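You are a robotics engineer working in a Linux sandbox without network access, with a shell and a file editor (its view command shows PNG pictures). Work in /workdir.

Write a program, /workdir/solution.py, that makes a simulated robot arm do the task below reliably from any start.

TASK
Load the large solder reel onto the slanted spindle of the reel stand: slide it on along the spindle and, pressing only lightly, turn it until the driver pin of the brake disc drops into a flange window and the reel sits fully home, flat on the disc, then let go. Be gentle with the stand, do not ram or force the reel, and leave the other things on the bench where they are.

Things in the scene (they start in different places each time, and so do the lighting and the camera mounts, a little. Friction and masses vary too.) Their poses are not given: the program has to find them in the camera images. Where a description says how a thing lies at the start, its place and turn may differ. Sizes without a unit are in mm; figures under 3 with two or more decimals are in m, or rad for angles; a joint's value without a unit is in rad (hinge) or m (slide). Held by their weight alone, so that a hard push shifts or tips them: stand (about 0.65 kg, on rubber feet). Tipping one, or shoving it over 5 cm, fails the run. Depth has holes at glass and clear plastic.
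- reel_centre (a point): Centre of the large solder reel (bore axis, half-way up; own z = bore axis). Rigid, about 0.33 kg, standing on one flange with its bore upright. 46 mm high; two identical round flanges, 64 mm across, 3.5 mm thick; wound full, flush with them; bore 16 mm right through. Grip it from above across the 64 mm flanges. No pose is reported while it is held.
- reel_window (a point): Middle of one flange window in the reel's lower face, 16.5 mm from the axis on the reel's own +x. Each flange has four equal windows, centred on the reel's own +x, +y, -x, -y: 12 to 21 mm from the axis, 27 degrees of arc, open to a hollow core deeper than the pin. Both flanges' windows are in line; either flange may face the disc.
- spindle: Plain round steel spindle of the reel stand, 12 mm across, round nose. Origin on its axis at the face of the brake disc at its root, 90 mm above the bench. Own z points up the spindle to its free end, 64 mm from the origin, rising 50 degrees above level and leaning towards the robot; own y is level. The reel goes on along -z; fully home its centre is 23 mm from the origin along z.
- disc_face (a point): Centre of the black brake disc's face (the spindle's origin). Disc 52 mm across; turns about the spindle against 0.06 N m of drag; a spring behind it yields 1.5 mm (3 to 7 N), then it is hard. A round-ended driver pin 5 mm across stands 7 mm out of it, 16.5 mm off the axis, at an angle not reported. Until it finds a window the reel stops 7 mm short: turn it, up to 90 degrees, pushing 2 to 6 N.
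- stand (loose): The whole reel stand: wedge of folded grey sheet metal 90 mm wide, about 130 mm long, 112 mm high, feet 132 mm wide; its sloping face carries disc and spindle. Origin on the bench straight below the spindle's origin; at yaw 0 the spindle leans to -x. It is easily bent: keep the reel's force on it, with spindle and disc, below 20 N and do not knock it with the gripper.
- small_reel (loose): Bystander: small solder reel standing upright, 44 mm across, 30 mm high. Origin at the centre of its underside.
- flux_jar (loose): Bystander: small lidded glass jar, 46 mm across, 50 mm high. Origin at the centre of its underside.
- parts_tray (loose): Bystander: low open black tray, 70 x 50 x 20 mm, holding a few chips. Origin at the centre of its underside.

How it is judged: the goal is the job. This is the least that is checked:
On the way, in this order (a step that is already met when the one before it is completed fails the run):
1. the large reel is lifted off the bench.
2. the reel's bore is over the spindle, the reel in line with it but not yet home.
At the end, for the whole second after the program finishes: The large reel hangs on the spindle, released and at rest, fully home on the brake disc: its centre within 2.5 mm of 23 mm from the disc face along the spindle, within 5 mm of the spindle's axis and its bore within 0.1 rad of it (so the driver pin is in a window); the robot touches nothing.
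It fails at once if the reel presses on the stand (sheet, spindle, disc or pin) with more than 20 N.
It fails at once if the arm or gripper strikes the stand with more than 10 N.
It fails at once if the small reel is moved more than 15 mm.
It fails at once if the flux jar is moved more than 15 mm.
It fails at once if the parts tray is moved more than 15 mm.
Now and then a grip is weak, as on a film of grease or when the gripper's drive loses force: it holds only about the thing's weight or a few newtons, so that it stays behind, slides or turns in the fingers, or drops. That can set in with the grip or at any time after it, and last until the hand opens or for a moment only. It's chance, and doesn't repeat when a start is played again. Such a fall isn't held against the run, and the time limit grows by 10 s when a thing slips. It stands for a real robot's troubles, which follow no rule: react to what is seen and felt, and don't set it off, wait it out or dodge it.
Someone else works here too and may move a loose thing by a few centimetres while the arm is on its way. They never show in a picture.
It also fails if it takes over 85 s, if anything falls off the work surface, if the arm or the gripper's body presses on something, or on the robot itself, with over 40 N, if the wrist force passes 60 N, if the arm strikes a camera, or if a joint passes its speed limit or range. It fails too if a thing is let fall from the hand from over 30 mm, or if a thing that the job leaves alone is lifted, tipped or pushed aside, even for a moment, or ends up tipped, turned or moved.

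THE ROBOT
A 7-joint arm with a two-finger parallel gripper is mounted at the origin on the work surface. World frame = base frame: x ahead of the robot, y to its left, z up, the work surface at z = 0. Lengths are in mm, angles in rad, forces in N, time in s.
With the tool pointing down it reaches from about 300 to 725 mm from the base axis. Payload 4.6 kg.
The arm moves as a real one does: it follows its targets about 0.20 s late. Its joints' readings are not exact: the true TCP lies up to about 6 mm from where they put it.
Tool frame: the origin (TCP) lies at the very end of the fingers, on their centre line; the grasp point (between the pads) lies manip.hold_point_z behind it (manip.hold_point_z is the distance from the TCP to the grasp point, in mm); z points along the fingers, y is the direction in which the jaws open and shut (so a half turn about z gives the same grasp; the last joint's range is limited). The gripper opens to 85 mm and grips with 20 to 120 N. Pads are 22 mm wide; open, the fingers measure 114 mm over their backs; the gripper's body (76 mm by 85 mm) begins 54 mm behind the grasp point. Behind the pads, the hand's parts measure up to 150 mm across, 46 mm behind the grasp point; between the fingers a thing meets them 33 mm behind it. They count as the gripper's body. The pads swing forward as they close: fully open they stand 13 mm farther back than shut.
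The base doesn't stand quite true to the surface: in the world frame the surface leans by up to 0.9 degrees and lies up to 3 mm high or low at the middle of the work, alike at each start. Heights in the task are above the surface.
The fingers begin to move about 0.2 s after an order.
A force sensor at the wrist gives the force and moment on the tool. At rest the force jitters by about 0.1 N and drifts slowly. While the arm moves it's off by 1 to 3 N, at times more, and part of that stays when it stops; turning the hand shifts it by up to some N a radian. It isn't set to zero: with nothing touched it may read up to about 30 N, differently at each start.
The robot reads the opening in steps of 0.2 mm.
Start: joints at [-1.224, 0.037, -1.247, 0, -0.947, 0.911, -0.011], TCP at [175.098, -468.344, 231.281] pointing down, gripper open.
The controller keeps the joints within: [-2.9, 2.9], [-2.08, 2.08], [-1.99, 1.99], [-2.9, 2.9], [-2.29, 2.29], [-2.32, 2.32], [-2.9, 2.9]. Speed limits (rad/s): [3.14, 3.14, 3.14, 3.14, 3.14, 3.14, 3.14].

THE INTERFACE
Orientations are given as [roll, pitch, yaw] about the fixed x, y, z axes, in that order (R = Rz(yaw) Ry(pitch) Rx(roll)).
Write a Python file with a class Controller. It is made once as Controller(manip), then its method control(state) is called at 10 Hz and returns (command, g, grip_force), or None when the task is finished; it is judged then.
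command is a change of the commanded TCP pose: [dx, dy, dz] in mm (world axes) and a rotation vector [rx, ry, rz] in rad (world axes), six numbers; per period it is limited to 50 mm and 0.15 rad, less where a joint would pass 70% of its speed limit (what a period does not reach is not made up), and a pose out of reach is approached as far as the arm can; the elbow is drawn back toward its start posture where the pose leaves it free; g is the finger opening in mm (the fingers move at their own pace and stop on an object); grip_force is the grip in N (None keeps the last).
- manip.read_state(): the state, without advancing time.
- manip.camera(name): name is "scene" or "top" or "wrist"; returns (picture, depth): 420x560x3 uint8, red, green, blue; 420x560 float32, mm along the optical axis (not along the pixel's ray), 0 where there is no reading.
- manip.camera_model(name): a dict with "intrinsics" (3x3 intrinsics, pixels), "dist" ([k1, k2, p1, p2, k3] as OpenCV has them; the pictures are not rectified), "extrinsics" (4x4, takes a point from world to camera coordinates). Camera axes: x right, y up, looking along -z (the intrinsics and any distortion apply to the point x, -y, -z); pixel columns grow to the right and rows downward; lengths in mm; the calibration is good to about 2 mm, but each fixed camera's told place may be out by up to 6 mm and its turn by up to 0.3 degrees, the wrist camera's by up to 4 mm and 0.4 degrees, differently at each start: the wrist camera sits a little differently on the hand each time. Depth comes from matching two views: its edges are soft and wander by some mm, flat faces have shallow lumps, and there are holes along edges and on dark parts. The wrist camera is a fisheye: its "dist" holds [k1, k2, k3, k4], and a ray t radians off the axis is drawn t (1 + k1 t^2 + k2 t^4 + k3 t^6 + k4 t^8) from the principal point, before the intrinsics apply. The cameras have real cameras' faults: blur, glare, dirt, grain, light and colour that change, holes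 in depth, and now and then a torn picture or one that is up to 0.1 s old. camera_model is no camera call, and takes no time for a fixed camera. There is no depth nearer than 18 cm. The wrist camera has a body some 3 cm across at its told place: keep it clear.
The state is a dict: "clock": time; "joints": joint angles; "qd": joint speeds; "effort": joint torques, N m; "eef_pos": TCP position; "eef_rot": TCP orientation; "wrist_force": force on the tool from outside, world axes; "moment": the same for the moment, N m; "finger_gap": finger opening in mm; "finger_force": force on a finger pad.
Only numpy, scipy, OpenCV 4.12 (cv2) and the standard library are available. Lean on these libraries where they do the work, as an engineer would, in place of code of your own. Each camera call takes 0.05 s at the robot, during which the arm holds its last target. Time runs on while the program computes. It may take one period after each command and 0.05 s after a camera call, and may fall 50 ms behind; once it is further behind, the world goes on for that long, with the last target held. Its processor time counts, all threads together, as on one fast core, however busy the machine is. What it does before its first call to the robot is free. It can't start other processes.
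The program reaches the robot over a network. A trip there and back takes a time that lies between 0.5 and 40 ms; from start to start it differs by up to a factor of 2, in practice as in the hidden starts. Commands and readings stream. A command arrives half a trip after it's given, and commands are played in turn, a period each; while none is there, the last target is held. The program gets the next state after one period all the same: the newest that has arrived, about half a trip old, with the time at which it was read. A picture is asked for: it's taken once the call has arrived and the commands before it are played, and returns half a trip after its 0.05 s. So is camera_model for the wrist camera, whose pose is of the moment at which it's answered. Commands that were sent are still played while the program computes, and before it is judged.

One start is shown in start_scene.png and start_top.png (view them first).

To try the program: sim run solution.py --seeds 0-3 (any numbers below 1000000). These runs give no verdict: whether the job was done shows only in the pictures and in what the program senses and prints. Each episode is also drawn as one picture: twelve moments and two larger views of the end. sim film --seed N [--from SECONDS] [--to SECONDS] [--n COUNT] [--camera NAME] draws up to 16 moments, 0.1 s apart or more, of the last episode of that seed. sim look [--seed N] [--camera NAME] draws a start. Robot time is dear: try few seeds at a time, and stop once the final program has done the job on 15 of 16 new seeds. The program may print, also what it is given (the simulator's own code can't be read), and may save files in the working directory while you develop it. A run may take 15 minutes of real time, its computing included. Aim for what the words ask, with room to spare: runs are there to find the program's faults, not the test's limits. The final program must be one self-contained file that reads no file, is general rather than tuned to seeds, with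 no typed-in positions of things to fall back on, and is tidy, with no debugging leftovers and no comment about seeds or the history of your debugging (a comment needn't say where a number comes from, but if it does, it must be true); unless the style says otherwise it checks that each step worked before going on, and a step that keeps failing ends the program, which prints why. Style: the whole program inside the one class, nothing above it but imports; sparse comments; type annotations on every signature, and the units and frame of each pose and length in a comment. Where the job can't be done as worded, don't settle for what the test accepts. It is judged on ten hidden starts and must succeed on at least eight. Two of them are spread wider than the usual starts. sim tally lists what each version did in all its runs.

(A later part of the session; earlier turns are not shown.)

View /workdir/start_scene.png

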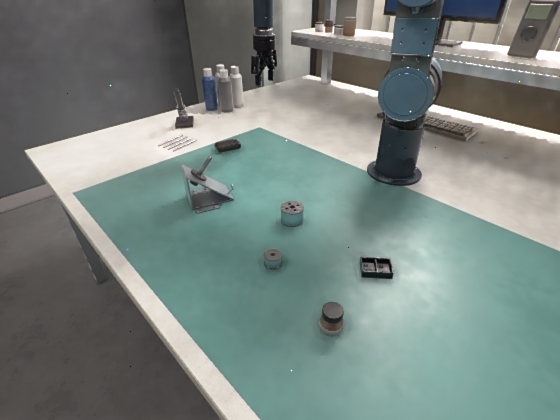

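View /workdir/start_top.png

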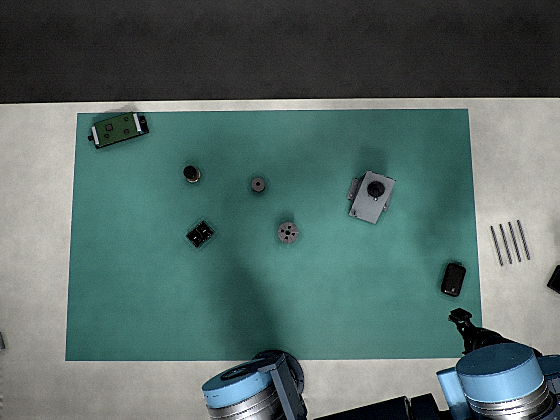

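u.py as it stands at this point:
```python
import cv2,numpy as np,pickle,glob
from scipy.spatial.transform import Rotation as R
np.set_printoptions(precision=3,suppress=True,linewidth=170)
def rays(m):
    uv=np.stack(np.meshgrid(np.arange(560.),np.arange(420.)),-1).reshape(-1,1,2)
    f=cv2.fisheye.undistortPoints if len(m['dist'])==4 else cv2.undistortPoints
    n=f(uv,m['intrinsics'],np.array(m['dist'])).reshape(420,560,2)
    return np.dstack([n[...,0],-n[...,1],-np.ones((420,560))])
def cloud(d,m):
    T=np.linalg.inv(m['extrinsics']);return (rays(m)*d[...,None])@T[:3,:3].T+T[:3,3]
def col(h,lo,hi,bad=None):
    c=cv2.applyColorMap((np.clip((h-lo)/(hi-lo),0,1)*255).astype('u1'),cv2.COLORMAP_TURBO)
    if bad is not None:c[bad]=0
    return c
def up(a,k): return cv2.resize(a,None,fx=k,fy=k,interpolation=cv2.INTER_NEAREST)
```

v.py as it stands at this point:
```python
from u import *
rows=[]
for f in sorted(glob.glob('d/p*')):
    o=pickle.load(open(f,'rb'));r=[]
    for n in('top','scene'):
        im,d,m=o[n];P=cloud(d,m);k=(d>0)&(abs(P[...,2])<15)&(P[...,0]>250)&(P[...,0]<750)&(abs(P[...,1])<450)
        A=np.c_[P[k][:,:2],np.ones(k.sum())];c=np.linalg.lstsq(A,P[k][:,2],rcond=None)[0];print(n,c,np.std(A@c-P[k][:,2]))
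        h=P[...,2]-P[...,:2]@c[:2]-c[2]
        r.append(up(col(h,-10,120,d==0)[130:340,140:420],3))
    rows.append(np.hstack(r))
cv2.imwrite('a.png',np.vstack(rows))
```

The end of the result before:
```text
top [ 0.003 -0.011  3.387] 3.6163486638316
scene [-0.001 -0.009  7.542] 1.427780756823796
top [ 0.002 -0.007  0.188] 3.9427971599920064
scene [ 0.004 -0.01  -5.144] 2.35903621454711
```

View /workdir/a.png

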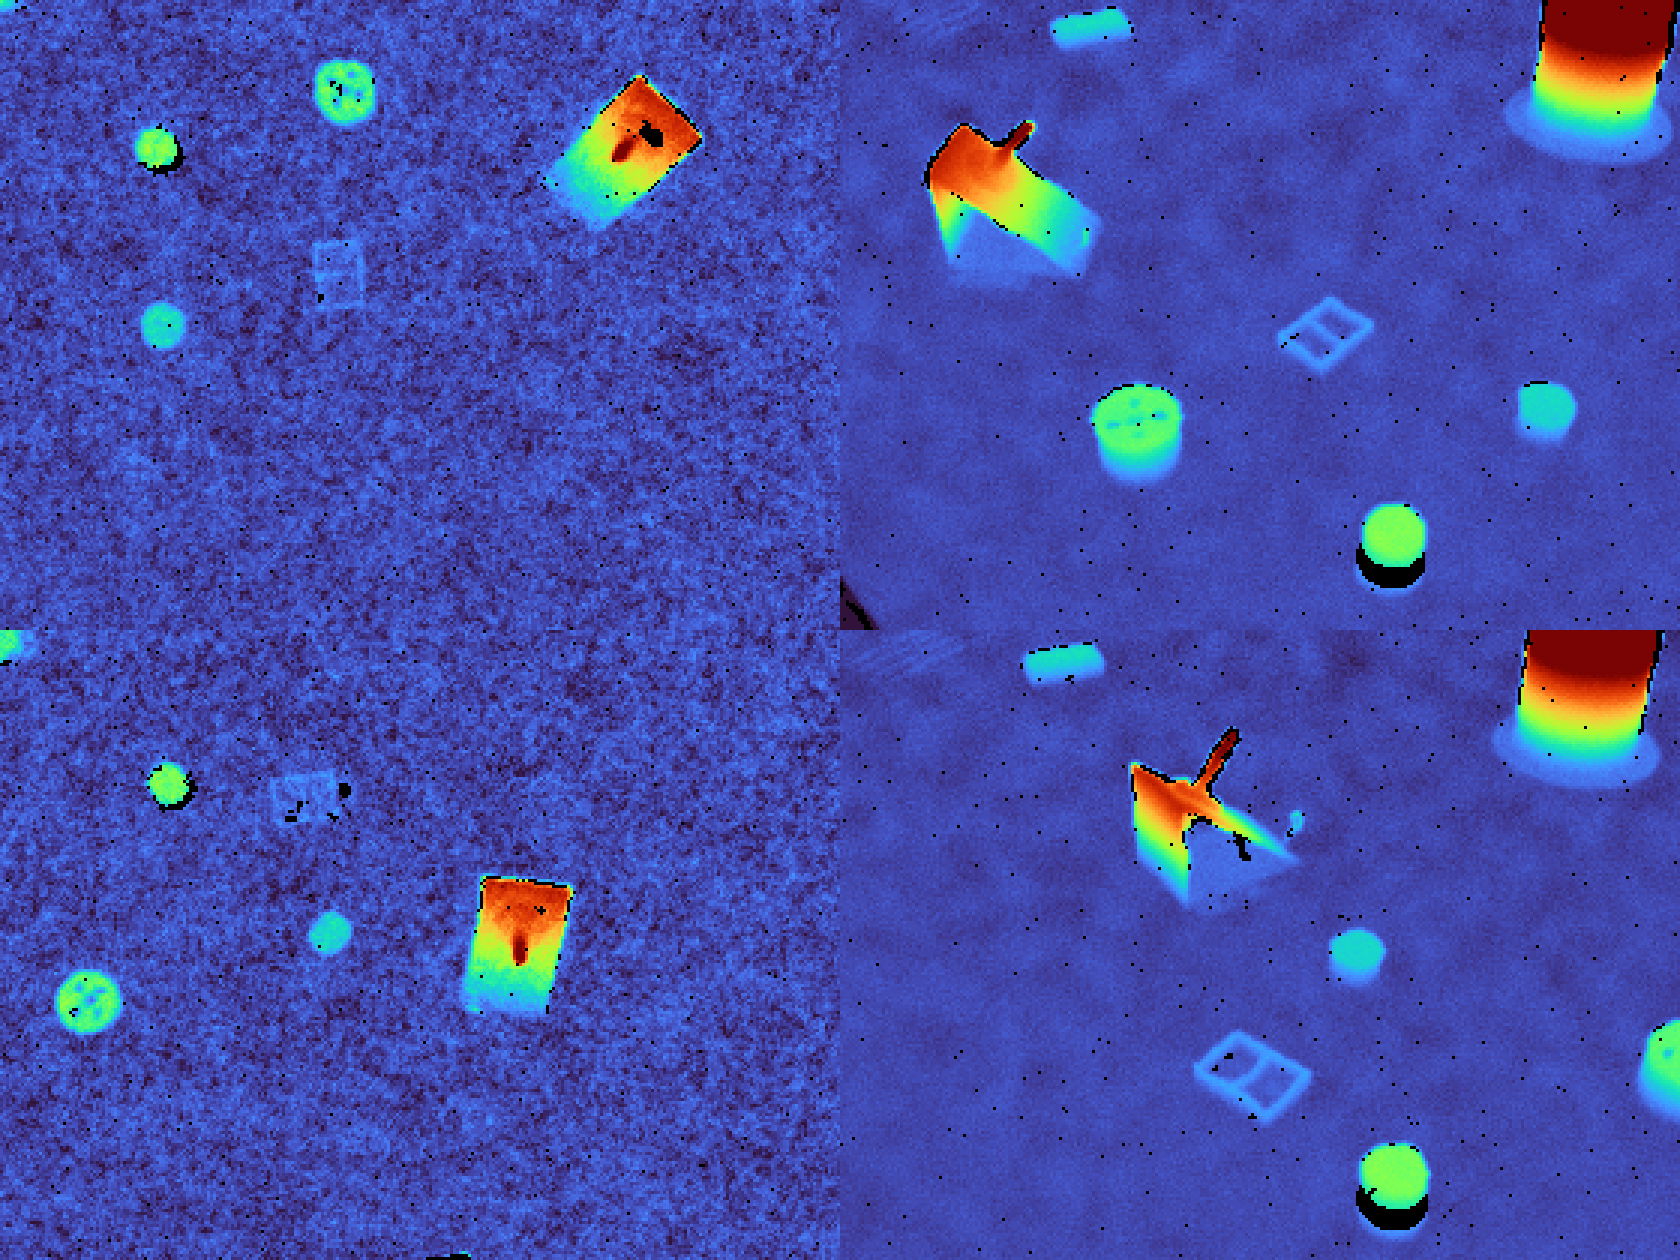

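```bash
cd /workdir; cat > probe2.py <<'E'
import numpy as np, pickle, time, cv2
from scipy.spatial.transform import Rotation as Rot
class Controller:
    def __init__(s,m):
        s.m=m;s.gen=s.run();s.g=85.;s.log=[];s.shots={};s.tag='';s.ry={}
    def control(s,st):
        s.st=st;s.pos=np.array(st['eef_pos']);s.rot=Rot.from_euler('xyz',st['eef_rot']).as_matrix()
        if not s.log: s.p=s.pos.copy();s.R=s.rot.copy()
        s.log.append((s.tag,st,s.p.copy(),s.R.copy()))
        try: p,R=next(s.gen)
        except StopIteration:
            pickle.dump((s.log,s.shots),open('d/q%d.pkl'%(time.time()*1000),'wb'));return None
        c=np.r_[p-s.p,Rot.from_matrix(R@s.R.T).as_rotvec()];s.p=p.copy();s.R=R.copy()
        return c,s.g,80.
    def wait(s,n):
        for _ in range(n): yield s.p,s.R
    def move(s,p,R,v=250,w=.9,st=6):
        p0,R0=s.p,s.R;rv=Rot.from_matrix(R@R0.T).as_rotvec()
        n=int(max(np.linalg.norm(p-p0)/v,np.linalg.norm(rv)/w)*15)+3
        for i in range(1,n+1):
            t=i/n;t=t*t*(3-2*t);yield p0+(p-p0)*t,Rot.from_rotvec(rv*t).as_matrix()@R0
        yield from s.wait(st)
        print(s.tag,round(s.st['clock'],1),s.pos-s.p,Rot.from_matrix(s.rot@s.R.T).as_rotvec(),s.st['joints'])
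    def snap(s,n,key):
        im,d=s.m.camera(n);m=s.m.camera_model(n);s.shots[key]=(im,d,m,s.st)
        if n not in s.ry:
            uv=np.stack(np.meshgrid(np.arange(560.),np.arange(420.)),-1).reshape(-1,1,2)
            f=cv2.fisheye.undistortPoints if n=='wrist' else cv2.undistortPoints
            q=f(uv,m['intrinsics'],np.array(m['dist'])).reshape(420,560,2);s.ry[n]=np.dstack([q[...,0],-q[...,1],-np.ones((420,560))])
        T=np.linalg.inv(m['extrinsics']);P=(s.ry[n]*d[...,None])[d>0]@T[:3,:3].T+T[:3,3]
        P=P[(P[:,0]>230)&(P[:,0]<780)&(abs(P[:,1])<480)]
        A=np.c_[P[:,:2],np.ones(len(P))];c=np.zeros(3)
        for t in(18,8,5):
            k=abs(P[:,2]-A@c)<t;c=np.linalg.lstsq(A[k],P[k,2],rcond=None)[0]
        return P,P[:,2]-A@c,c
    def reel(s,P,h):
        q=P[abs(h-45)<8];G=np.zeros((400,500),'u1');G[(q[:,0]/2).astype(int),(q[:,1]/2+250).astype(int)]=1
        G=cv2.morphologyEx(G,cv2.MORPH_CLOSE,np.ones((3,3),'u1'));r=2*np.hypot(*np.mgrid[-22:23,-22:23])
        a=(r>22)&(r<32);b=(r>34)&(r<44);S=cv2.filter2D(G.astype('f4'),-1,a/a.sum()-b/b.sum());i,j=np.unravel_index(S.argmax(),S.shape)
        c=np.array([i*2+1.,j*2-499.]);print('reel',c,S.max());return c
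    def stand(s,P,h):
        q=P[(h>60)&(h<150)&(P[:,0]>300)];c=np.median(q,0);k=(np.linalg.norm(P[:,:2]-c[:2],axis=1)<100)&(h>20)&(h<115);q=P[k];best=(0,)
        for y in np.arange(-1.5,1.5,.02):
            n=np.array([-.643*np.cos(y),-.643*np.sin(y),.766]);d=q@n;d0=np.median(d);sc=np.exp(-((d-d0)/3)**2).sum()
            if sc>best[0]:best=(sc,y,n,d0)
        _,y,n,d0=best;e=np.array([-np.sin(y),np.cos(y),0]);w=q[abs(q@n-d0)<4]@e
        o=np.linalg.solve([n,e,[0,0,1]],[d0+8,np.percentile(w,[3,97]).mean(),90+(P[k,2]-h[k]).mean()]);print('stand',o,y);return o,y
    def ori(s,y,t=0): return Rot.from_euler('ZYX',[y,-t,np.pi]).as_matrix()
    def run(s):
        np.set_printoptions(precision=3,suppress=True,linewidth=200)
        P,h,c=s.snap('top','top');r=s.reel(P,h);o,y=s.stand(P,h)
        R=s.ori(np.arctan2(r[1],r[0]));s.tag='go'
        yield from s.move(np.r_[r,230],R,st=0)
        yield from s.move(np.r_[r,100],R)
        P,h,c=s.snap('wrist','reel');r=s.reel(P,h);z=c@np.r_[r,1];print(c,z)
        yield from s.move(np.r_[r,z+60],R);s.snap('wrist','reel2')
        s.tag='down';yield from s.move(np.r_[r,z+17],R,v=80);s.snap('wrist','open')
        s.tag='close';s.g=0;yield from s.wait(12);s.snap('wrist','shut')
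        s.tag='lift';yield from s.move(np.r_[r,200],R);s.snap('wrist','held')
        R=s.ori(y,np.radians(40));s.tag='carry'
        yield from s.move(o-R[:,2]*140,R);s.snap('wrist','s0')
        yield from s.move(o-R[:,2]*115-R[:,0]*50,R);P,h,c=s.snap('wrist','s1');o,y=s.stand(P,h)
        R=s.ori(y,np.radians(40))
        yield from s.move(o-R[:,2]*95-R[:,0]*50,R);P,h,c=s.snap('wrist','s2');o,y=s.stand(P,h)
        s.snap('scene','sc');s.snap('top','tp')
        yield from s.move(o-R[:,2]*150,R);s.tag='slow'
        for i in range(40): yield s.p+R[:,2]*1.,R
        yield from s.wait(8);s.tag='creep'
        for i in range(20): yield s.p+R[:,2]*.25,R
        yield from s.wait(8);s.tag='back'
        for i in range(10): yield s.p-R[:,2]*.25,R
        yield from s.wait(8);s.tag='turn'
        yield from s.move(s.p,R@Rot.from_euler('z',-.9).as_matrix());s.snap('wrist','s3');s.tag='turn2'
        for i in range(45): yield s.p,s.R@Rot.from_euler('z',.04).as_matrix()
        yield from s.wait(10);s.snap('wrist','s4')
E
sim run probe2.py --seeds 0-1; sim run probe2.py --seeds 6; ls pics d
```

```text
seed 0: ran (38.35 s, 0.05 s of it while the program computed)
  peaks (forces smoothed over 0.04 s; joint_speed as a share of its limit): {'wrist_N': 19.89, 'joint_speed': 0.28}
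  printed:
    reel [687.  57.] 0.6442308
    stand [ 620.99  -243.258   98.053] -0.7999999999999994
    go 4.8 [-4.035 -3.973  0.101] [ 0.   -0.   -0.01] [ 0.069  0.681 -0.572  0.    -0.586  1.303 -0.004]
    go 6.4 [ 0.145 -0.155  0.314] [ 0.    -0.001  0.   ] [ 0.074  0.676 -0.83  -0.    -0.588  1.047 -0.009]
    reel [677.  57.] 0.9636595
    [-0.006 -0.01   3.721] -0.937870138745613
    go 7.6 [ 0.103 -0.165  0.476] [ 0.    -0.001  0.   ] [ 0.075  0.659 -0.928 -0.    -0.602  0.951 -0.007]
    down 9.4 [-0.049 -0.173 -0.014] [-0. -0.  0.] [ 0.075  0.693 -0.97  -0.    -0.593  0.884 -0.007]
    lift 12.8 [ 0.176 -0.178 -0.012] [-0. -0. -0.] [ 0.076  0.645 -0.667 -0.    -0.628  1.201 -0.007]
    carry 15.7 [ 0.07  -0.042  0.181] [-0. -0.  0.] [ 0.109 -0.356 -1.888 -0.576 -0.887  0.309  1.011]
    carry 17.0 [ 0.155 -0.175  0.399] [-0.    -0.001 -0.   ] [ 0.181 -0.335 -1.971 -0.625 -0.998  0.153  1.138]
    stand [ 613.852 -241.439   91.411] -0.8399999999999994
    carry 18.1 [-0.088 -0.166  0.137] [-0. -0.  0.] [ 0.185 -0.269 -1.972 -0.655 -0.977  0.147  1.221]
    stand [ 614.045 -241.448   91.573] -0.8399999999999994
    carry 19.6 [-0.135 -0.24  -0.028] [-0.001  0.    -0.   ] [ 0.173 -0.312 -1.835 -0.61  -1.024  0.238  1.096]
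    turn 31.3 [-0.063 -0.228  0.27 ] [-0. -0. -0.] [ 0.111 -0.229 -1.839 -0.609 -0.986  0.17   0.195]
seed 1: ran (40.13 s, 0.12 s of it while the program computed)
  peaks (forces smoothed over 0.04 s; joint_speed as a share of its limit): {'wrist_N': 27.35, 'joint_speed': 0.55}
  printed:
    reel [391. 343.] 0.74038464
    stand [ 457.656 -107.612   91.747] -0.1599999999999988
    go 5.4 [-1.46 -5.72  0.22] [ 0.    -0.    -0.013] [ 0.703  0.084 -1.206  0.    -0.924  0.927 -0.004]
    go 7.0 [ 0.135 -0.123  0.472] [ 0.001 -0.001  0.   ] [ 0.709  0.12  -1.443 -0.    -0.869  0.709 -0.011]
    reel [389. 335.] 0.97327495
    [-0.003 -0.019  1.896] -5.744478844026131
    go 8.3 [ 0.118 -0.131  0.417] [ 0.    -0.001  0.   ] [ 0.7    0.131 -1.53  -0.    -0.846  0.634 -0.02 ]
    down 10.1 [ 0.116 -0.155  0.306] [ 0.    -0.001  0.   ] [ 0.7    0.173 -1.582 -0.    -0.809  0.577 -0.02 ]
    lift 13.6 [ 0.09  -0.29   0.221] [ 0.    -0.001 -0.   ] [ 0.7    0.072 -1.281 -0.    -0.917  0.871 -0.02 ]
    carry 17.1 [ 4.854 -0.426  5.993] [-0.     0.008 -0.001] [-0.624 -0.669 -1.992  0.309 -2.286 -1.087 -0.484]
    carry 18.4 [30.134 -3.095 34.142] [ 0.002  0.046 -0.005] [-0.513 -0.588 -1.992  0.227 -2.286 -1.162 -0.383]
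    stand [ 456.452 -112.56    87.75 ] -0.19999999999999885
    carry 19.6 [31.937 -3.38  36.009] [ 0.004  0.049 -0.005] [-0.377 -0.496 -1.991  0.118 -2.286 -1.28  -0.204]
    stand [ 456.528 -113.208   87.954] -0.19999999999999885
    carry 21.2 [32.035 -3.804 36.297] [ 0.003  0.048 -0.005] [-0.37  -0.572 -1.788  0.099 -2.203 -0.921 -0.164]
    turn 33.0 [31.925 -3.418 35.914] [-0.027  0.03  -0.028] [-0.211 -0.602 -1.899 -0.039 -1.992 -0.822 -0.892]
seed 0 drawn, picture: /workdir/pics/film_4_0.png
seed 1 drawn, picture: /workdir/pics/film_4_1.png
2 run
seed 6: ran (37.53 s, 0.05 s of it while the program computed)
  peaks (forces smoothed over 0.04 s; joint_speed as a share of its limit): {'wrist_N': 28.36, 'joint_speed': 0.39}
  printed:
    reel [455.  97.] 0.72596157
    stand [ 535.012 -147.396   94.295] -0.5999999999999992
    go 4.1 [-2.893 -6.11   0.209] [ 0.    -0.001 -0.015] [ 0.186 -0.083 -1.354  0.    -1.009  0.861 -0.009]
    go 5.7 [ 0.147 -0.182  0.423] [ 0.    -0.001 -0.   ] [ 0.198 -0.052 -1.604 -0.    -0.947  0.642 -0.013]
    reel [453.  97.] 0.97731274
    [-0.006 -0.014  5.703] 1.6247515969106887
    go 6.9 [ 0.151 -0.187  0.355] [ 0.    -0.001  0.   ] [ 0.198 -0.032 -1.67  -0.    -0.918  0.584 -0.012]
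    down 8.7 [ 0.105 -0.194  0.261] [ 0.    -0.001 -0.   ] [ 0.198  0.009 -1.728 -0.    -0.877  0.527 -0.012]
    lift 12.1 [-0.002 -0.179  0.247] [ 0.    -0.001  0.   ] [ 0.198 -0.085 -1.421 -0.    -0.991  0.814 -0.012]
    carry 14.8 [ 0.055 -0.104  0.218] [ 0.    -0.001 -0.   ] [ 0.403 -0.585 -1.986 -0.588 -1.551 -0.194  1.017]
    carry 16.1 [ 0.176 -0.146  0.317] [-0.    -0.001  0.   ] [ 0.484 -0.338 -1.989 -0.656 -1.962 -0.761  1.237]
    stand [ 531.114 -145.788   94.828] -0.5999999999999992
    carry 17.1 [ 0.1   -0.137  0.324] [-0.    -0.001  0.   ] [ 0.452 -0.267 -1.989 -0.668 -1.992 -0.867  1.257]
    stand [ 531.401 -145.322   94.759] -0.5999999999999992
    carry 18.7 [ 0.204 -0.398  0.503] [-0.    -0.001 -0.001] [ 0.412 -0.333 -1.805 -0.601 -2.025 -0.722  1.066]
    turn 30.5 [ 0.066 -0.207  0.265] [ 0.    -0.001  0.   ] [ 0.337 -0.292 -1.853 -0.592 -1.898 -0.711  0.152]
seed 6 drawn, picture: /workdir/pics/film_5_6.png
1 run
d:
p1799214117751.pkl
p1799214118081.pkl
q1799214583391.pkl
q1799214586494.pkl
q1799214656645.pkl

pics:
film_4_0.png
film_4_1.png
film_5_6.png
look_1.png
look_2.png
look_3.png
look_4.png
look_5.png
look_6.png
```

View /workdir/pics/film_4_1.png

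```bash
cd /workdir; cat > v.py <<'E'
from u import *
rows=[]
for f in sorted(glob.glob('d/q*')):
    L,S=pickle.load(open(f,'rb'))
    rows.append(np.hstack([cv2.resize(S[k][0][150:310,205:345,::-1],None,fx=3,fy=3,interpolation=cv2.INTER_CUBIC) for k in('reel2','open','held','s2')]))
cv2.imwrite('a.png',np.vstack(rows))
L,S=pickle.load(open(sorted(glob.glob('d/q*'))[0],'rb'))
for i,(t,st,p,Rm) in enumerate(L):
    if i%2==0 and t!='go':print(t,round(st['clock'],1),st['wrist_force']-L[0][1]['wrist_force'],st['moment']-L[0][1]['moment'],st['eef_pos']-p,round(st['finger_gap'],1),round(st['finger_force']))
E
python3 v.py
```

View /workdir/a.png

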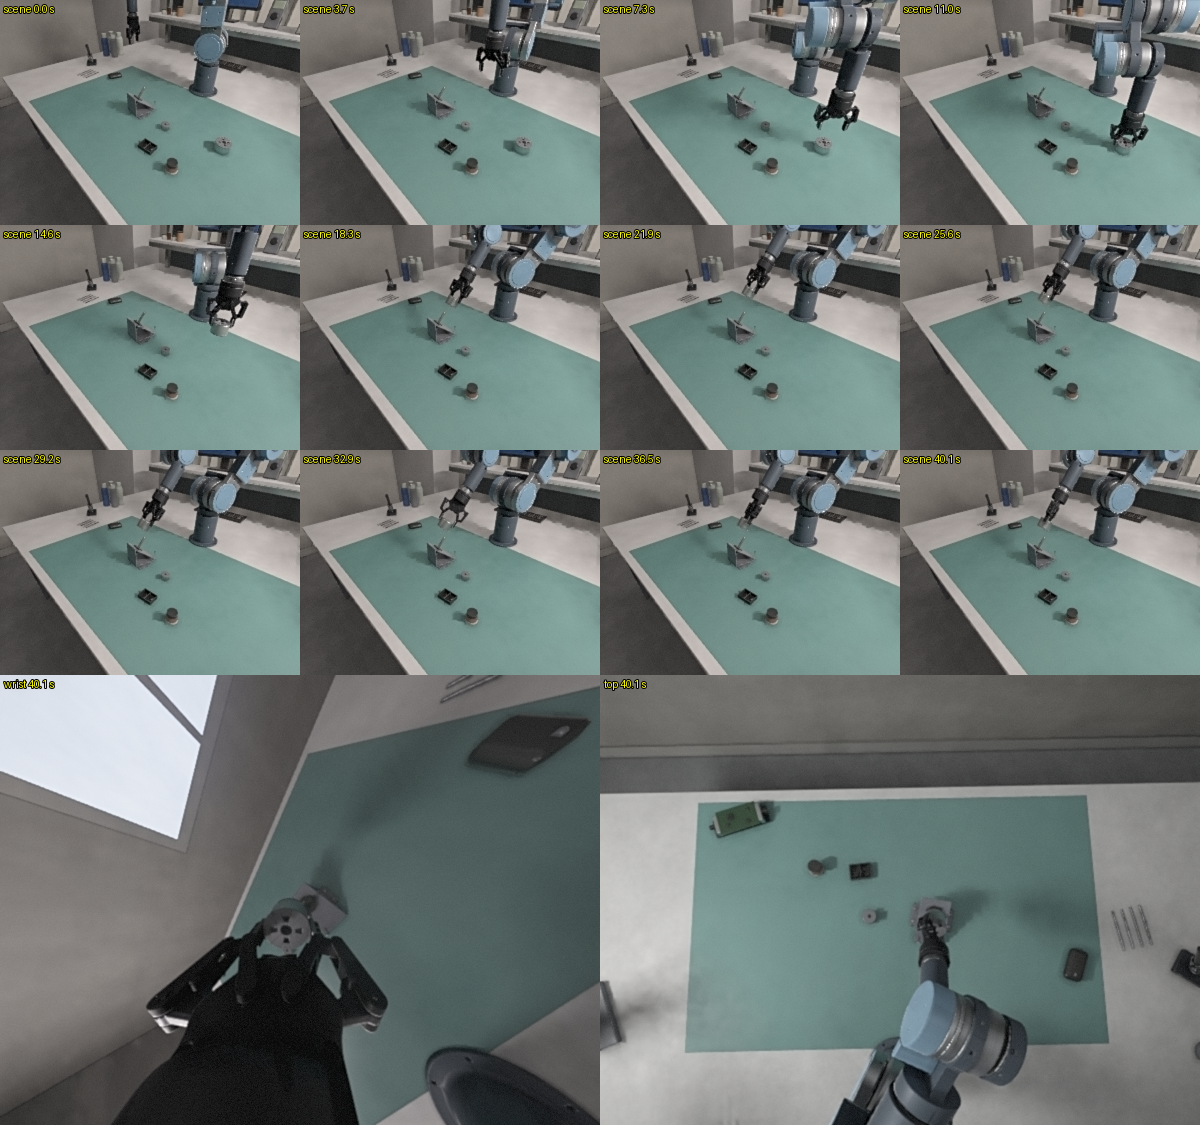

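```text
 0.0 [0. 0. 0.] [0. 0. 0.] [0. 0. 0.] 85.4 0
down 7.9 [-1.741 -0.616  0.071] [-0.265 -0.128 -0.167] [-0.05  -0.174  3.744] 84.9 0
down 8.1 [-2.014 -1.093 -0.02 ] [-0.262 -0.118 -0.164] [ 0.305 -0.167  9.421] 84.9 0
down 8.3 [-1.827 -1.855  0.409] [-0.272 -0.123 -0.156] [-0.178 -0.186 11.833] 84.9 0
down 8.5 [-2.028 -0.493 -0.178] [-0.267 -0.12  -0.163] [-0.073 -0.181 11.537] 84.9 0
down 8.7 [-1.4   -0.831  0.341] [-0.271 -0.114 -0.17 ] [-0.035 -0.189  8.03 ] 84.9 0
down 8.9 [-2.619 -0.931 -0.013] [-0.277 -0.117 -0.165] [-0.034 -0.173  2.421] 84.9 0
down 9.1 [-2.064 -1.003  0.171] [-0.272 -0.127 -0.163] [ 0.271 -0.146  0.657] 84.9 0
down 9.3 [-1.92  -0.89   0.039] [-0.27  -0.121 -0.163] [ 0.324 -0.151  0.235] 84.9 0
close 9.6 [-1.695 -1.186  0.048] [-0.27  -0.135 -0.169] [-0.314 -0.198 -0.201] 84.9 0
close 9.8 [-1.949 -1.195  0.193] [-0.276 -0.145 -0.16 ] [-0.063 -0.178  0.095] 76.1 0
close 10.0 [-1.891 -0.583  6.481] [-0.405 -0.194 -0.162] [ 0.707 -0.152  0.87 ] 61.8 88
close 10.2 [-1.413 -0.69   5.825] [-0.399 -0.227 -0.161] [ 0.71  -0.16   0.885] 61.8 88
close 10.4 [-1.512 -0.509  5.82 ] [-0.397 -0.23  -0.168] [ 0.714 -0.132  0.885] 61.8 88
close 10.6 [-1.661 -0.73   5.533] [-0.409 -0.221 -0.164] [ 0.712 -0.161  0.88 ] 61.8 88
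lift 10.9 [-1.021 -0.761  4.054] [-0.39  -0.303 -0.157] [ 0.698 -0.141 -1.786] 61.8 88
lift 11.2 [-2.585 -0.94  -4.816] [-0.284 -0.085 -0.169] [ -0.68   -0.249 -18.46 ] 61.8 87
lift 11.3 [-2.389 -1.2   -3.861] [-0.268 -0.109 -0.161] [ -0.063  -0.225 -31.374] 61.8 87
lift 11.6 [-2.143 -1.029 -4.079] [-0.272 -0.11  -0.166] [  0.352  -0.179 -38.76 ] 61.8 87
lift 11.8 [-1.641 -2.189 -3.467] [-0.277 -0.108 -0.168] [  0.587  -0.159 -39.883] 61.8 87
lift 11.9 [-0.643 -1.633 -4.001] [-0.277 -0.102 -0.173] [  0.643  -0.164 -34.231] 61.8 87
lift 12.2 [-1.337 -1.185 -3.31 ] [-0.287 -0.107 -0.16 ] [  0.072  -0.203 -21.189] 61.8 87
lift 12.3 [-1.579 -0.641 -3.383] [-0.268 -0.106 -0.174] [ 0.147 -0.185 -5.516] 61.8 87
lift 12.6 [-1.903 -0.813 -3.367] [-0.269 -0.113 -0.166] [-0.099 -0.207 -0.818] 61.8 87
lift 12.8 [-2.137 -1.01  -3.515] [-0.273 -0.106 -0.157] [-0.023 -0.213 -0.206] 61.8 87
carry 13.1 [-1.6   -0.977 -3.707] [-0.277 -0.143 -0.17 ] [0.986 1.356 0.266] 61.8 87
carry 13.3 [-1.617 -0.292 -3.63 ] [-0.237 -0.12  -0.161] [ 5.612 11.293  0.018] 61.8 87
carry 13.5 [-1.666 -0.118 -2.794] [-0.2   -0.027 -0.136] [10.487 20.666 -0.069] 61.8 87
carry 13.7 [-1.705 -0.727 -3.731] [-0.146  0.103 -0.101] [14.526 28.313  0.071] 61.8 87
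carry 13.9 [-2.443 -0.397 -3.915] [-0.062  0.289 -0.037] [17.123 33.352  0.154] 61.8 87
carry 14.1 [-1.449  0.78  -3.43 ] [0.064 0.494 0.028] [18.201 35.734  0.077] 61.8 87
carry 14.3 [-1.174 -1.038 -5.115] [0.209 0.676 0.096] [17.784 34.833 -0.113] 61.8 87
carry 14.5 [-1.086 -0.549 -4.574] [0.36  0.842 0.152] [16.04  31.752 -0.346] 61.8 87
carry 14.7 [-1.741 -0.641 -4.501] [0.524 0.963 0.202] [13.127 26.253 -0.431] 61.8 88
carry 14.9 [-1.502 -0.876 -5.328] [0.639 1.049 0.238] [ 9.061 18.206 -0.28 ] 61.8 88
carry 15.1 [-0.896 -0.137 -4.107] [0.722 1.099 0.248] [3.828 7.599 0.097] 61.8 88
carry 15.3 [-0.615 -0.434 -4.645] [0.75  1.099 0.274] [0.566 1.042 0.223] 61.8 88
carry 15.5 [-0.203 -0.096 -4.31 ] [0.773 1.096 0.285] [0.138 0.205 0.132] 61.8 88
carry 15.7 [-0.222 -0.327 -4.845] [0.768 1.083 0.283] [ 0.07  -0.042  0.181] 61.8 88
carry 16.0 [-0.17  -0.292 -4.158] [0.737 1.057 0.292] [ 3.779 -3.757 12.219] 61.8 88
carry 16.2 [-0.26  -0.505 -4.08 ] [0.756 1.084 0.295] [ 7.402 -7.369 23.774] 61.8 88
carry 16.4 [ 0.204 -0.827 -5.041] [0.803 1.112 0.296] [ 4.864 -4.967 15.829] 61.8 88
carry 16.6 [-0.79  -0.482 -4.966] [0.808 1.109 0.277] [ 0.617 -1.259  3.092] 61.8 88
carry 16.8 [-0.563 -0.08  -4.481] [0.777 1.1   0.287] [ 0.337 -0.194  0.832] 61.8 88
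carry 17.0 [-0.452 -0.386 -4.516] [0.775 1.089 0.285] [ 0.155 -0.175  0.399] 61.8 88
carry 17.3 [-0.483 -0.319 -3.868] [0.76  1.065 0.286] [-2.403  1.809  9.837] 61.8 88
carry 17.5 [ 0.    -0.463 -4.849] [0.802 1.077 0.289] [-2.449  1.993 11.191] 61.8 88
carry 17.7 [-0.655 -0.239 -4.675] [0.819 1.064 0.282] [-0.565  0.112  2.257] 61.8 88
carry 17.9 [-0.365 -0.243 -4.372] [0.823 1.05  0.292] [-0.19  -0.107  0.361] 61.8 88
carry 18.1 [-0.423  0.012 -4.218] [0.829 1.053 0.29 ] [-0.088 -0.166  0.137] 61.8 88
carry 18.5 [-0.325 -0.336 -5.051] [0.863 1.064 0.309] [  0.194   0.364 -13.466] 61.8 88
carry 18.7 [-0.395 -0.009 -5.134] [0.856 1.082 0.28 ] [ -0.348   1.035 -28.816] 61.8 88
carry 18.9 [ 0.113 -0.318 -4.405] [0.819 1.047 0.293] [ -0.185   0.779 -26.384] 61.8 88
carry 19.1 [-0.8   -0.95  -3.537] [0.79  1.019 0.283] [ 0.225  0.134 -7.809] 61.8 88
carry 19.3 [-0.389 -0.296 -4.724] [0.816 1.041 0.288] [ 0.052 -0.16  -1.109] 61.8 88
carry 19.5 [-0.177 -0.556 -4.672] [0.826 1.059 0.283] [-0.06  -0.212 -0.139] 61.8 88
slow 19.7 [-0.388 -0.18  -4.493] [0.823 1.045 0.289] [-0.615  0.207  0.793] 61.8 88
slow 19.9 [-0.314 -0.344 -4.366] [0.816 1.048 0.29 ] [-1.163  0.54   2.223] 61.8 88
slow 20.1 [-0.392 -0.377 -4.433] [0.822 1.043 0.299] [-0.786  0.762  2.552] 61.8 88
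slow 20.3 [-0.175 -0.197 -4.598] [0.83  1.047 0.291] [-0.877  0.798  2.07 ] 61.8 88
slow 20.5 [-0.292 -0.486 -4.372] [0.835 1.056 0.296] [-0.871  0.823  1.916] 61.8 88
slow 20.7 [-0.581 -0.113 -4.781] [0.828 1.041 0.295] [-0.884  0.847  1.85 ] 61.8 88
slow 20.9 [-0.64  -0.298 -4.747] [0.822 1.06  0.291] [-0.881  0.838  1.839] 61.8 88
slow 21.1 [-0.377 -0.182 -4.356] [0.824 1.048 0.293] [-0.865  0.843  1.836] 61.8 88
slow 21.3 [-0.248 -0.345 -4.599] [0.825 1.051 0.297] [-0.888  0.839  1.818] 61.8 88
slow 21.5 [-0.533  0.145 -4.523] [0.834 1.048 0.29 ] [-0.872  0.857  1.837] 61.8 88
slow 21.7 [-0.269 -0.189 -4.204] [0.834 1.045 0.286] [-0.864  0.844  1.832] 61.8 88
slow 21.9 [-0.352  0.004 -4.069] [0.821 1.049 0.295] [-0.868  0.847  1.839] 61.8 88
slow 22.1 [-0.453 -0.404 -4.318] [0.83  1.057 0.288] [-0.874  0.836  1.834] 61.8 88
slow 22.3 [-0.311 -0.033 -4.409] [0.83  1.052 0.286] [-0.873  0.82   1.845] 61.8 88
slow 22.5 [-0.373 -0.093 -4.464] [0.829 1.053 0.291] [-0.854  0.851  1.846] 61.8 88
slow 22.7 [-0.526 -0.43  -4.494] [0.828 1.056 0.289] [-0.87   0.837  1.849] 61.8 88
slow 22.9 [-0.375  0.091 -4.072] [0.824 1.044 0.29 ] [-0.869  0.855  1.847] 61.8 88
slow 23.1 [-0.573 -0.279 -4.056] [0.815 1.053 0.286] [-0.883  0.875  1.806] 61.8 88
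slow 23.3 [-0.559 -0.099 -4.454] [0.824 1.053 0.291] [-0.874  0.906  1.815] 61.8 88
slow 23.5 [-0.38   0.075 -4.471] [0.819 1.053 0.295] [-0.883  0.934  1.781] 61.8 88
slow 23.7 [-0.515 -0.353 -4.291] [0.817 1.057 0.294] [-0.472  0.472  0.994] 61.8 88
slow 23.9 [-0.302 -0.397 -4.608] [0.83  1.047 0.291] [-0.081  0.047  0.238] 61.8 88
slow 24.1 [-0.284 -0.372 -4.64 ] [0.816 1.043 0.282] [ 0.02  -0.008  0.149] 61.8 88
slow 24.3 [-0.31  -0.293 -4.311] [0.831 1.05  0.278] [ 0.042 -0.059  0.17 ] 61.8 88
creep 24.5 [-0.383 -0.312 -4.424] [0.822 1.045 0.286] [-0.077 -0.028  0.387] 61.8 88
creep 24.7 [-0.862 -0.093 -4.43 ] [0.831 1.051 0.288] [-0.147  0.083  0.619] 61.8 88
creep 24.9 [-0.555 -0.126 -4.482] [0.836 1.053 0.289] [-0.194  0.086  0.597] 61.8 88
creep 25.1 [-0.438 -0.35  -4.43 ] [0.829 1.052 0.288] [-0.197  0.07   0.615] 61.8 88
creep 25.3 [-0.54  -0.085 -4.388] [0.823 1.059 0.296] [-0.197  0.067  0.621] 61.8 88
creep 25.5 [-0.25  -0.266 -4.551] [0.826 1.047 0.292] [-0.2    0.073  0.61 ] 61.8 88
creep 25.7 [-0.572 -0.316 -4.168] [0.826 1.05  0.29 ] [-0.182  0.075  0.626] 61.8 88
creep 25.9 [-0.371 -0.354 -4.169] [0.823 1.047 0.292] [-0.195  0.082  0.617] 61.8 88
creep 26.1 [-0.258 -0.299 -4.323] [0.822 1.05  0.295] [-0.19   0.074  0.629] 61.8 88
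creep 26.3 [-0.582 -0.33  -4.384] [0.818 1.062 0.285] [-0.202  0.066  0.618] 61.8 88
creep 26.5 [-0.502 -0.071 -4.373] [0.829 1.042 0.296] [-0.089 -0.042  0.421] 61.8 88
creep 26.7 [-0.373 -0.275 -4.326] [0.824 1.055 0.286] [ 0.028 -0.159  0.27 ] 61.8 88
creep 26.9 [-0.646 -0.204 -4.437] [0.821 1.048 0.287] [ 0.035 -0.174  0.238] 61.8 88
creep 27.1 [-0.553 -0.431 -4.503] [0.831 1.054 0.29 ] [ 0.032 -0.174  0.23 ] 61.8 88
back 27.3 [-0.252 -0.209 -4.174] [0.823 1.038 0.28 ] [ 0.162 -0.289  0.059] 61.8 88
back 27.5 [-0.451 -0.285 -4.469] [0.827 1.052 0.296] [ 0.359 -0.537 -0.359] 61.8 88
back 27.7 [-0.486 -0.235 -4.549] [0.83  1.05  0.289] [ 0.692 -0.672 -0.308] 61.8 88
back 27.9 [-0.545 -0.495 -4.451] [0.817 1.055 0.295] [ 0.46  -0.553 -0.27 ] 61.8 88
back 28.1 [-0.197 -0.027 -4.647] [0.831 1.046 0.298] [ 0.298 -0.478 -0.287] 61.8 88
back 28.3 [-0.322 -0.415 -4.461] [0.826 1.05  0.288] [ 0.088 -0.369 -0.146] 61.8 88
back 28.5 [-0.371 -0.296 -4.529] [0.825 1.053 0.29 ] [-0.052 -0.268  0.025] 61.8 88
back 28.7 [-0.409 -0.289 -4.399] [0.829 1.045 0.291] [-0.103 -0.263  0.015] 61.8 88
back 28.9 [-0.307 -0.426 -4.418] [0.83  1.041 0.286] [-0.12  -0.267  0.007] 61.8 88
turn 29.1 [-0.168 -0.215 -4.413] [0.824 1.054 0.288] [-0.027 -0.256  0.157] 61.8 88
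turn 29.3 [-0.053 -0.638 -4.073] [0.824 1.044 0.275] [-0.087 -0.305  0.269] 61.8 88
turn 29.5 [-0.845  0.545 -5.101] [0.819 1.044 0.272] [-0.346 -0.391  0.508] 61.8 88
turn 29.7 [-0.887 -0.146 -4.915] [0.806 1.035 0.265] [-0.297 -0.372  0.631] 61.8 88
turn 29.9 [-0.262 -0.07  -5.371] [0.791 1.019 0.236] [-0.307 -0.39   0.625] 61.8 88
turn 30.1 [-1.476 -0.542 -4.004] [0.788 0.995 0.223] [-0.281 -0.385  0.651] 61.8 88
turn 30.3 [-1.294 -0.982 -4.83 ] [0.783 0.968 0.201] [-0.311 -0.414  0.648] 61.8 88
turn 30.5 [-1.444 -1.323 -4.537] [0.772 0.952 0.175] [-0.293 -0.399  0.643] 61.8 88
turn 30.7 [-1.992 -0.968 -4.668] [0.773 0.924 0.171] [-0.316 -0.435  0.639] 61.8 88
turn 30.9 [-1.636 -1.401 -4.373] [0.773 0.906 0.159] [-0.111 -0.355  0.532] 61.8 88
turn 31.1 [-1.64  -1.364 -4.442] [0.763 0.908 0.16 ] [-0.047 -0.262  0.329] 61.8 88
turn 31.3 [-1.618 -1.252 -4.653] [0.761 0.91  0.16 ] [-0.063 -0.228  0.27 ] 61.8 88
turn2 31.6 [-1.606 -1.018 -4.524] [0.765 0.919 0.14 ] [ 0.005 -0.192  0.301] 61.8 88
turn2 31.8 [-1.397 -0.632 -4.699] [0.77  0.925 0.174] [0.684 0.093 0.571] 61.8 88
turn2 32.0 [-1.488 -0.796 -4.332] [0.771 0.932 0.181] [0.743 0.231 0.577] 61.8 88
turn2 32.2 [-1.38  -0.855 -4.895] [0.772 0.972 0.191] [0.77  0.359 0.563] 61.8 88
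turn2 32.4 [-1.433 -1.246 -4.6  ] [0.777 0.989 0.205] [0.805 0.473 0.563] 61.8 88
turn2 32.6 [-0.74  -1.149 -4.496] [0.782 0.993 0.216] [0.839 0.589 0.55 ] 61.8 88
turn2 32.8 [-1.05  -0.83  -4.592] [0.784 1.013 0.224] [0.85  0.638 0.53 ] 61.8 88
turn2 33.0 [-1.045 -0.624 -4.655] [0.805 1.03  0.242] [0.873 0.643 0.559] 61.8 88
turn2 33.2 [-0.276 -0.44  -4.439] [0.795 1.035 0.253] [0.873 0.664 0.539] 61.8 88
turn2 33.4 [-0.609 -0.551 -3.994] [0.811 1.033 0.267] [0.861 0.655 0.541] 61.8 88
turn2 33.6 [-0.056 -0.223 -4.595] [0.807 1.055 0.274] [0.851 0.637 0.542] 61.8 88
turn2 33.8 [ 0.263 -0.446 -4.512] [0.813 1.046 0.289] [0.852 0.644 0.531] 61.8 88
turn2 34.0 [-0.438 -0.521 -3.935] [0.825 1.056 0.295] [0.872 0.641 0.545] 61.8 88
turn2 34.2 [-0.028 -0.506 -4.511] [0.829 1.063 0.303] [0.868 0.636 0.551] 61.8 88
turn2 34.4 [-0.339 -0.105 -4.348] [0.846 1.059 0.317] [0.866 0.638 0.563] 61.8 88
turn2 34.6 [-0.063 -0.071 -4.279] [0.863 1.061 0.314] [0.875 0.614 0.584] 61.8 88
turn2 34.8 [ 0.514  0.302 -3.836] [0.871 1.059 0.337] [0.871 0.606 0.576] 61.8 88
turn2 35.0 [ 0.596 -0.253 -4.601] [0.882 1.05  0.334] [0.864 0.577 0.588] 61.8 88
turn2 35.2 [ 0.729 -0.269 -3.711] [0.886 1.047 0.335] [0.871 0.602 0.585] 61.8 88
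turn2 35.4 [ 0.612 -0.881 -3.921] [0.903 1.046 0.338] [0.876 0.618 0.58 ] 61.8 88
turn2 35.6 [ 0.929 -0.301 -4.007] [0.905 1.037 0.347] [0.869 0.607 0.57 ] 61.8 88
turn2 35.8 [ 0.773  0.242 -3.847] [0.931 1.018 0.345] [0.873 0.605 0.572] 61.8 88
turn2 36.0 [ 0.81  -0.268 -3.277] [0.939 1.006 0.352] [0.876 0.613 0.58 ] 61.8 88
turn2 36.2 [ 0.771 -0.465 -3.88 ] [0.939 1.001 0.354] [0.511 0.322 0.406] 61.8 88
turn2 36.4 [ 1.05  -0.471 -3.714] [0.944 1.002 0.347] [ 0.215 -0.014  0.308] 61.8 88
turn2 36.6 [ 0.943 -0.379 -3.452] [0.943 1.006 0.358] [ 0.095 -0.14   0.253] 61.8 88
turn2 36.8 [ 0.842 -0.292 -3.618] [0.945 0.997 0.355] [ 0.046 -0.165  0.212] 61.8 88
```

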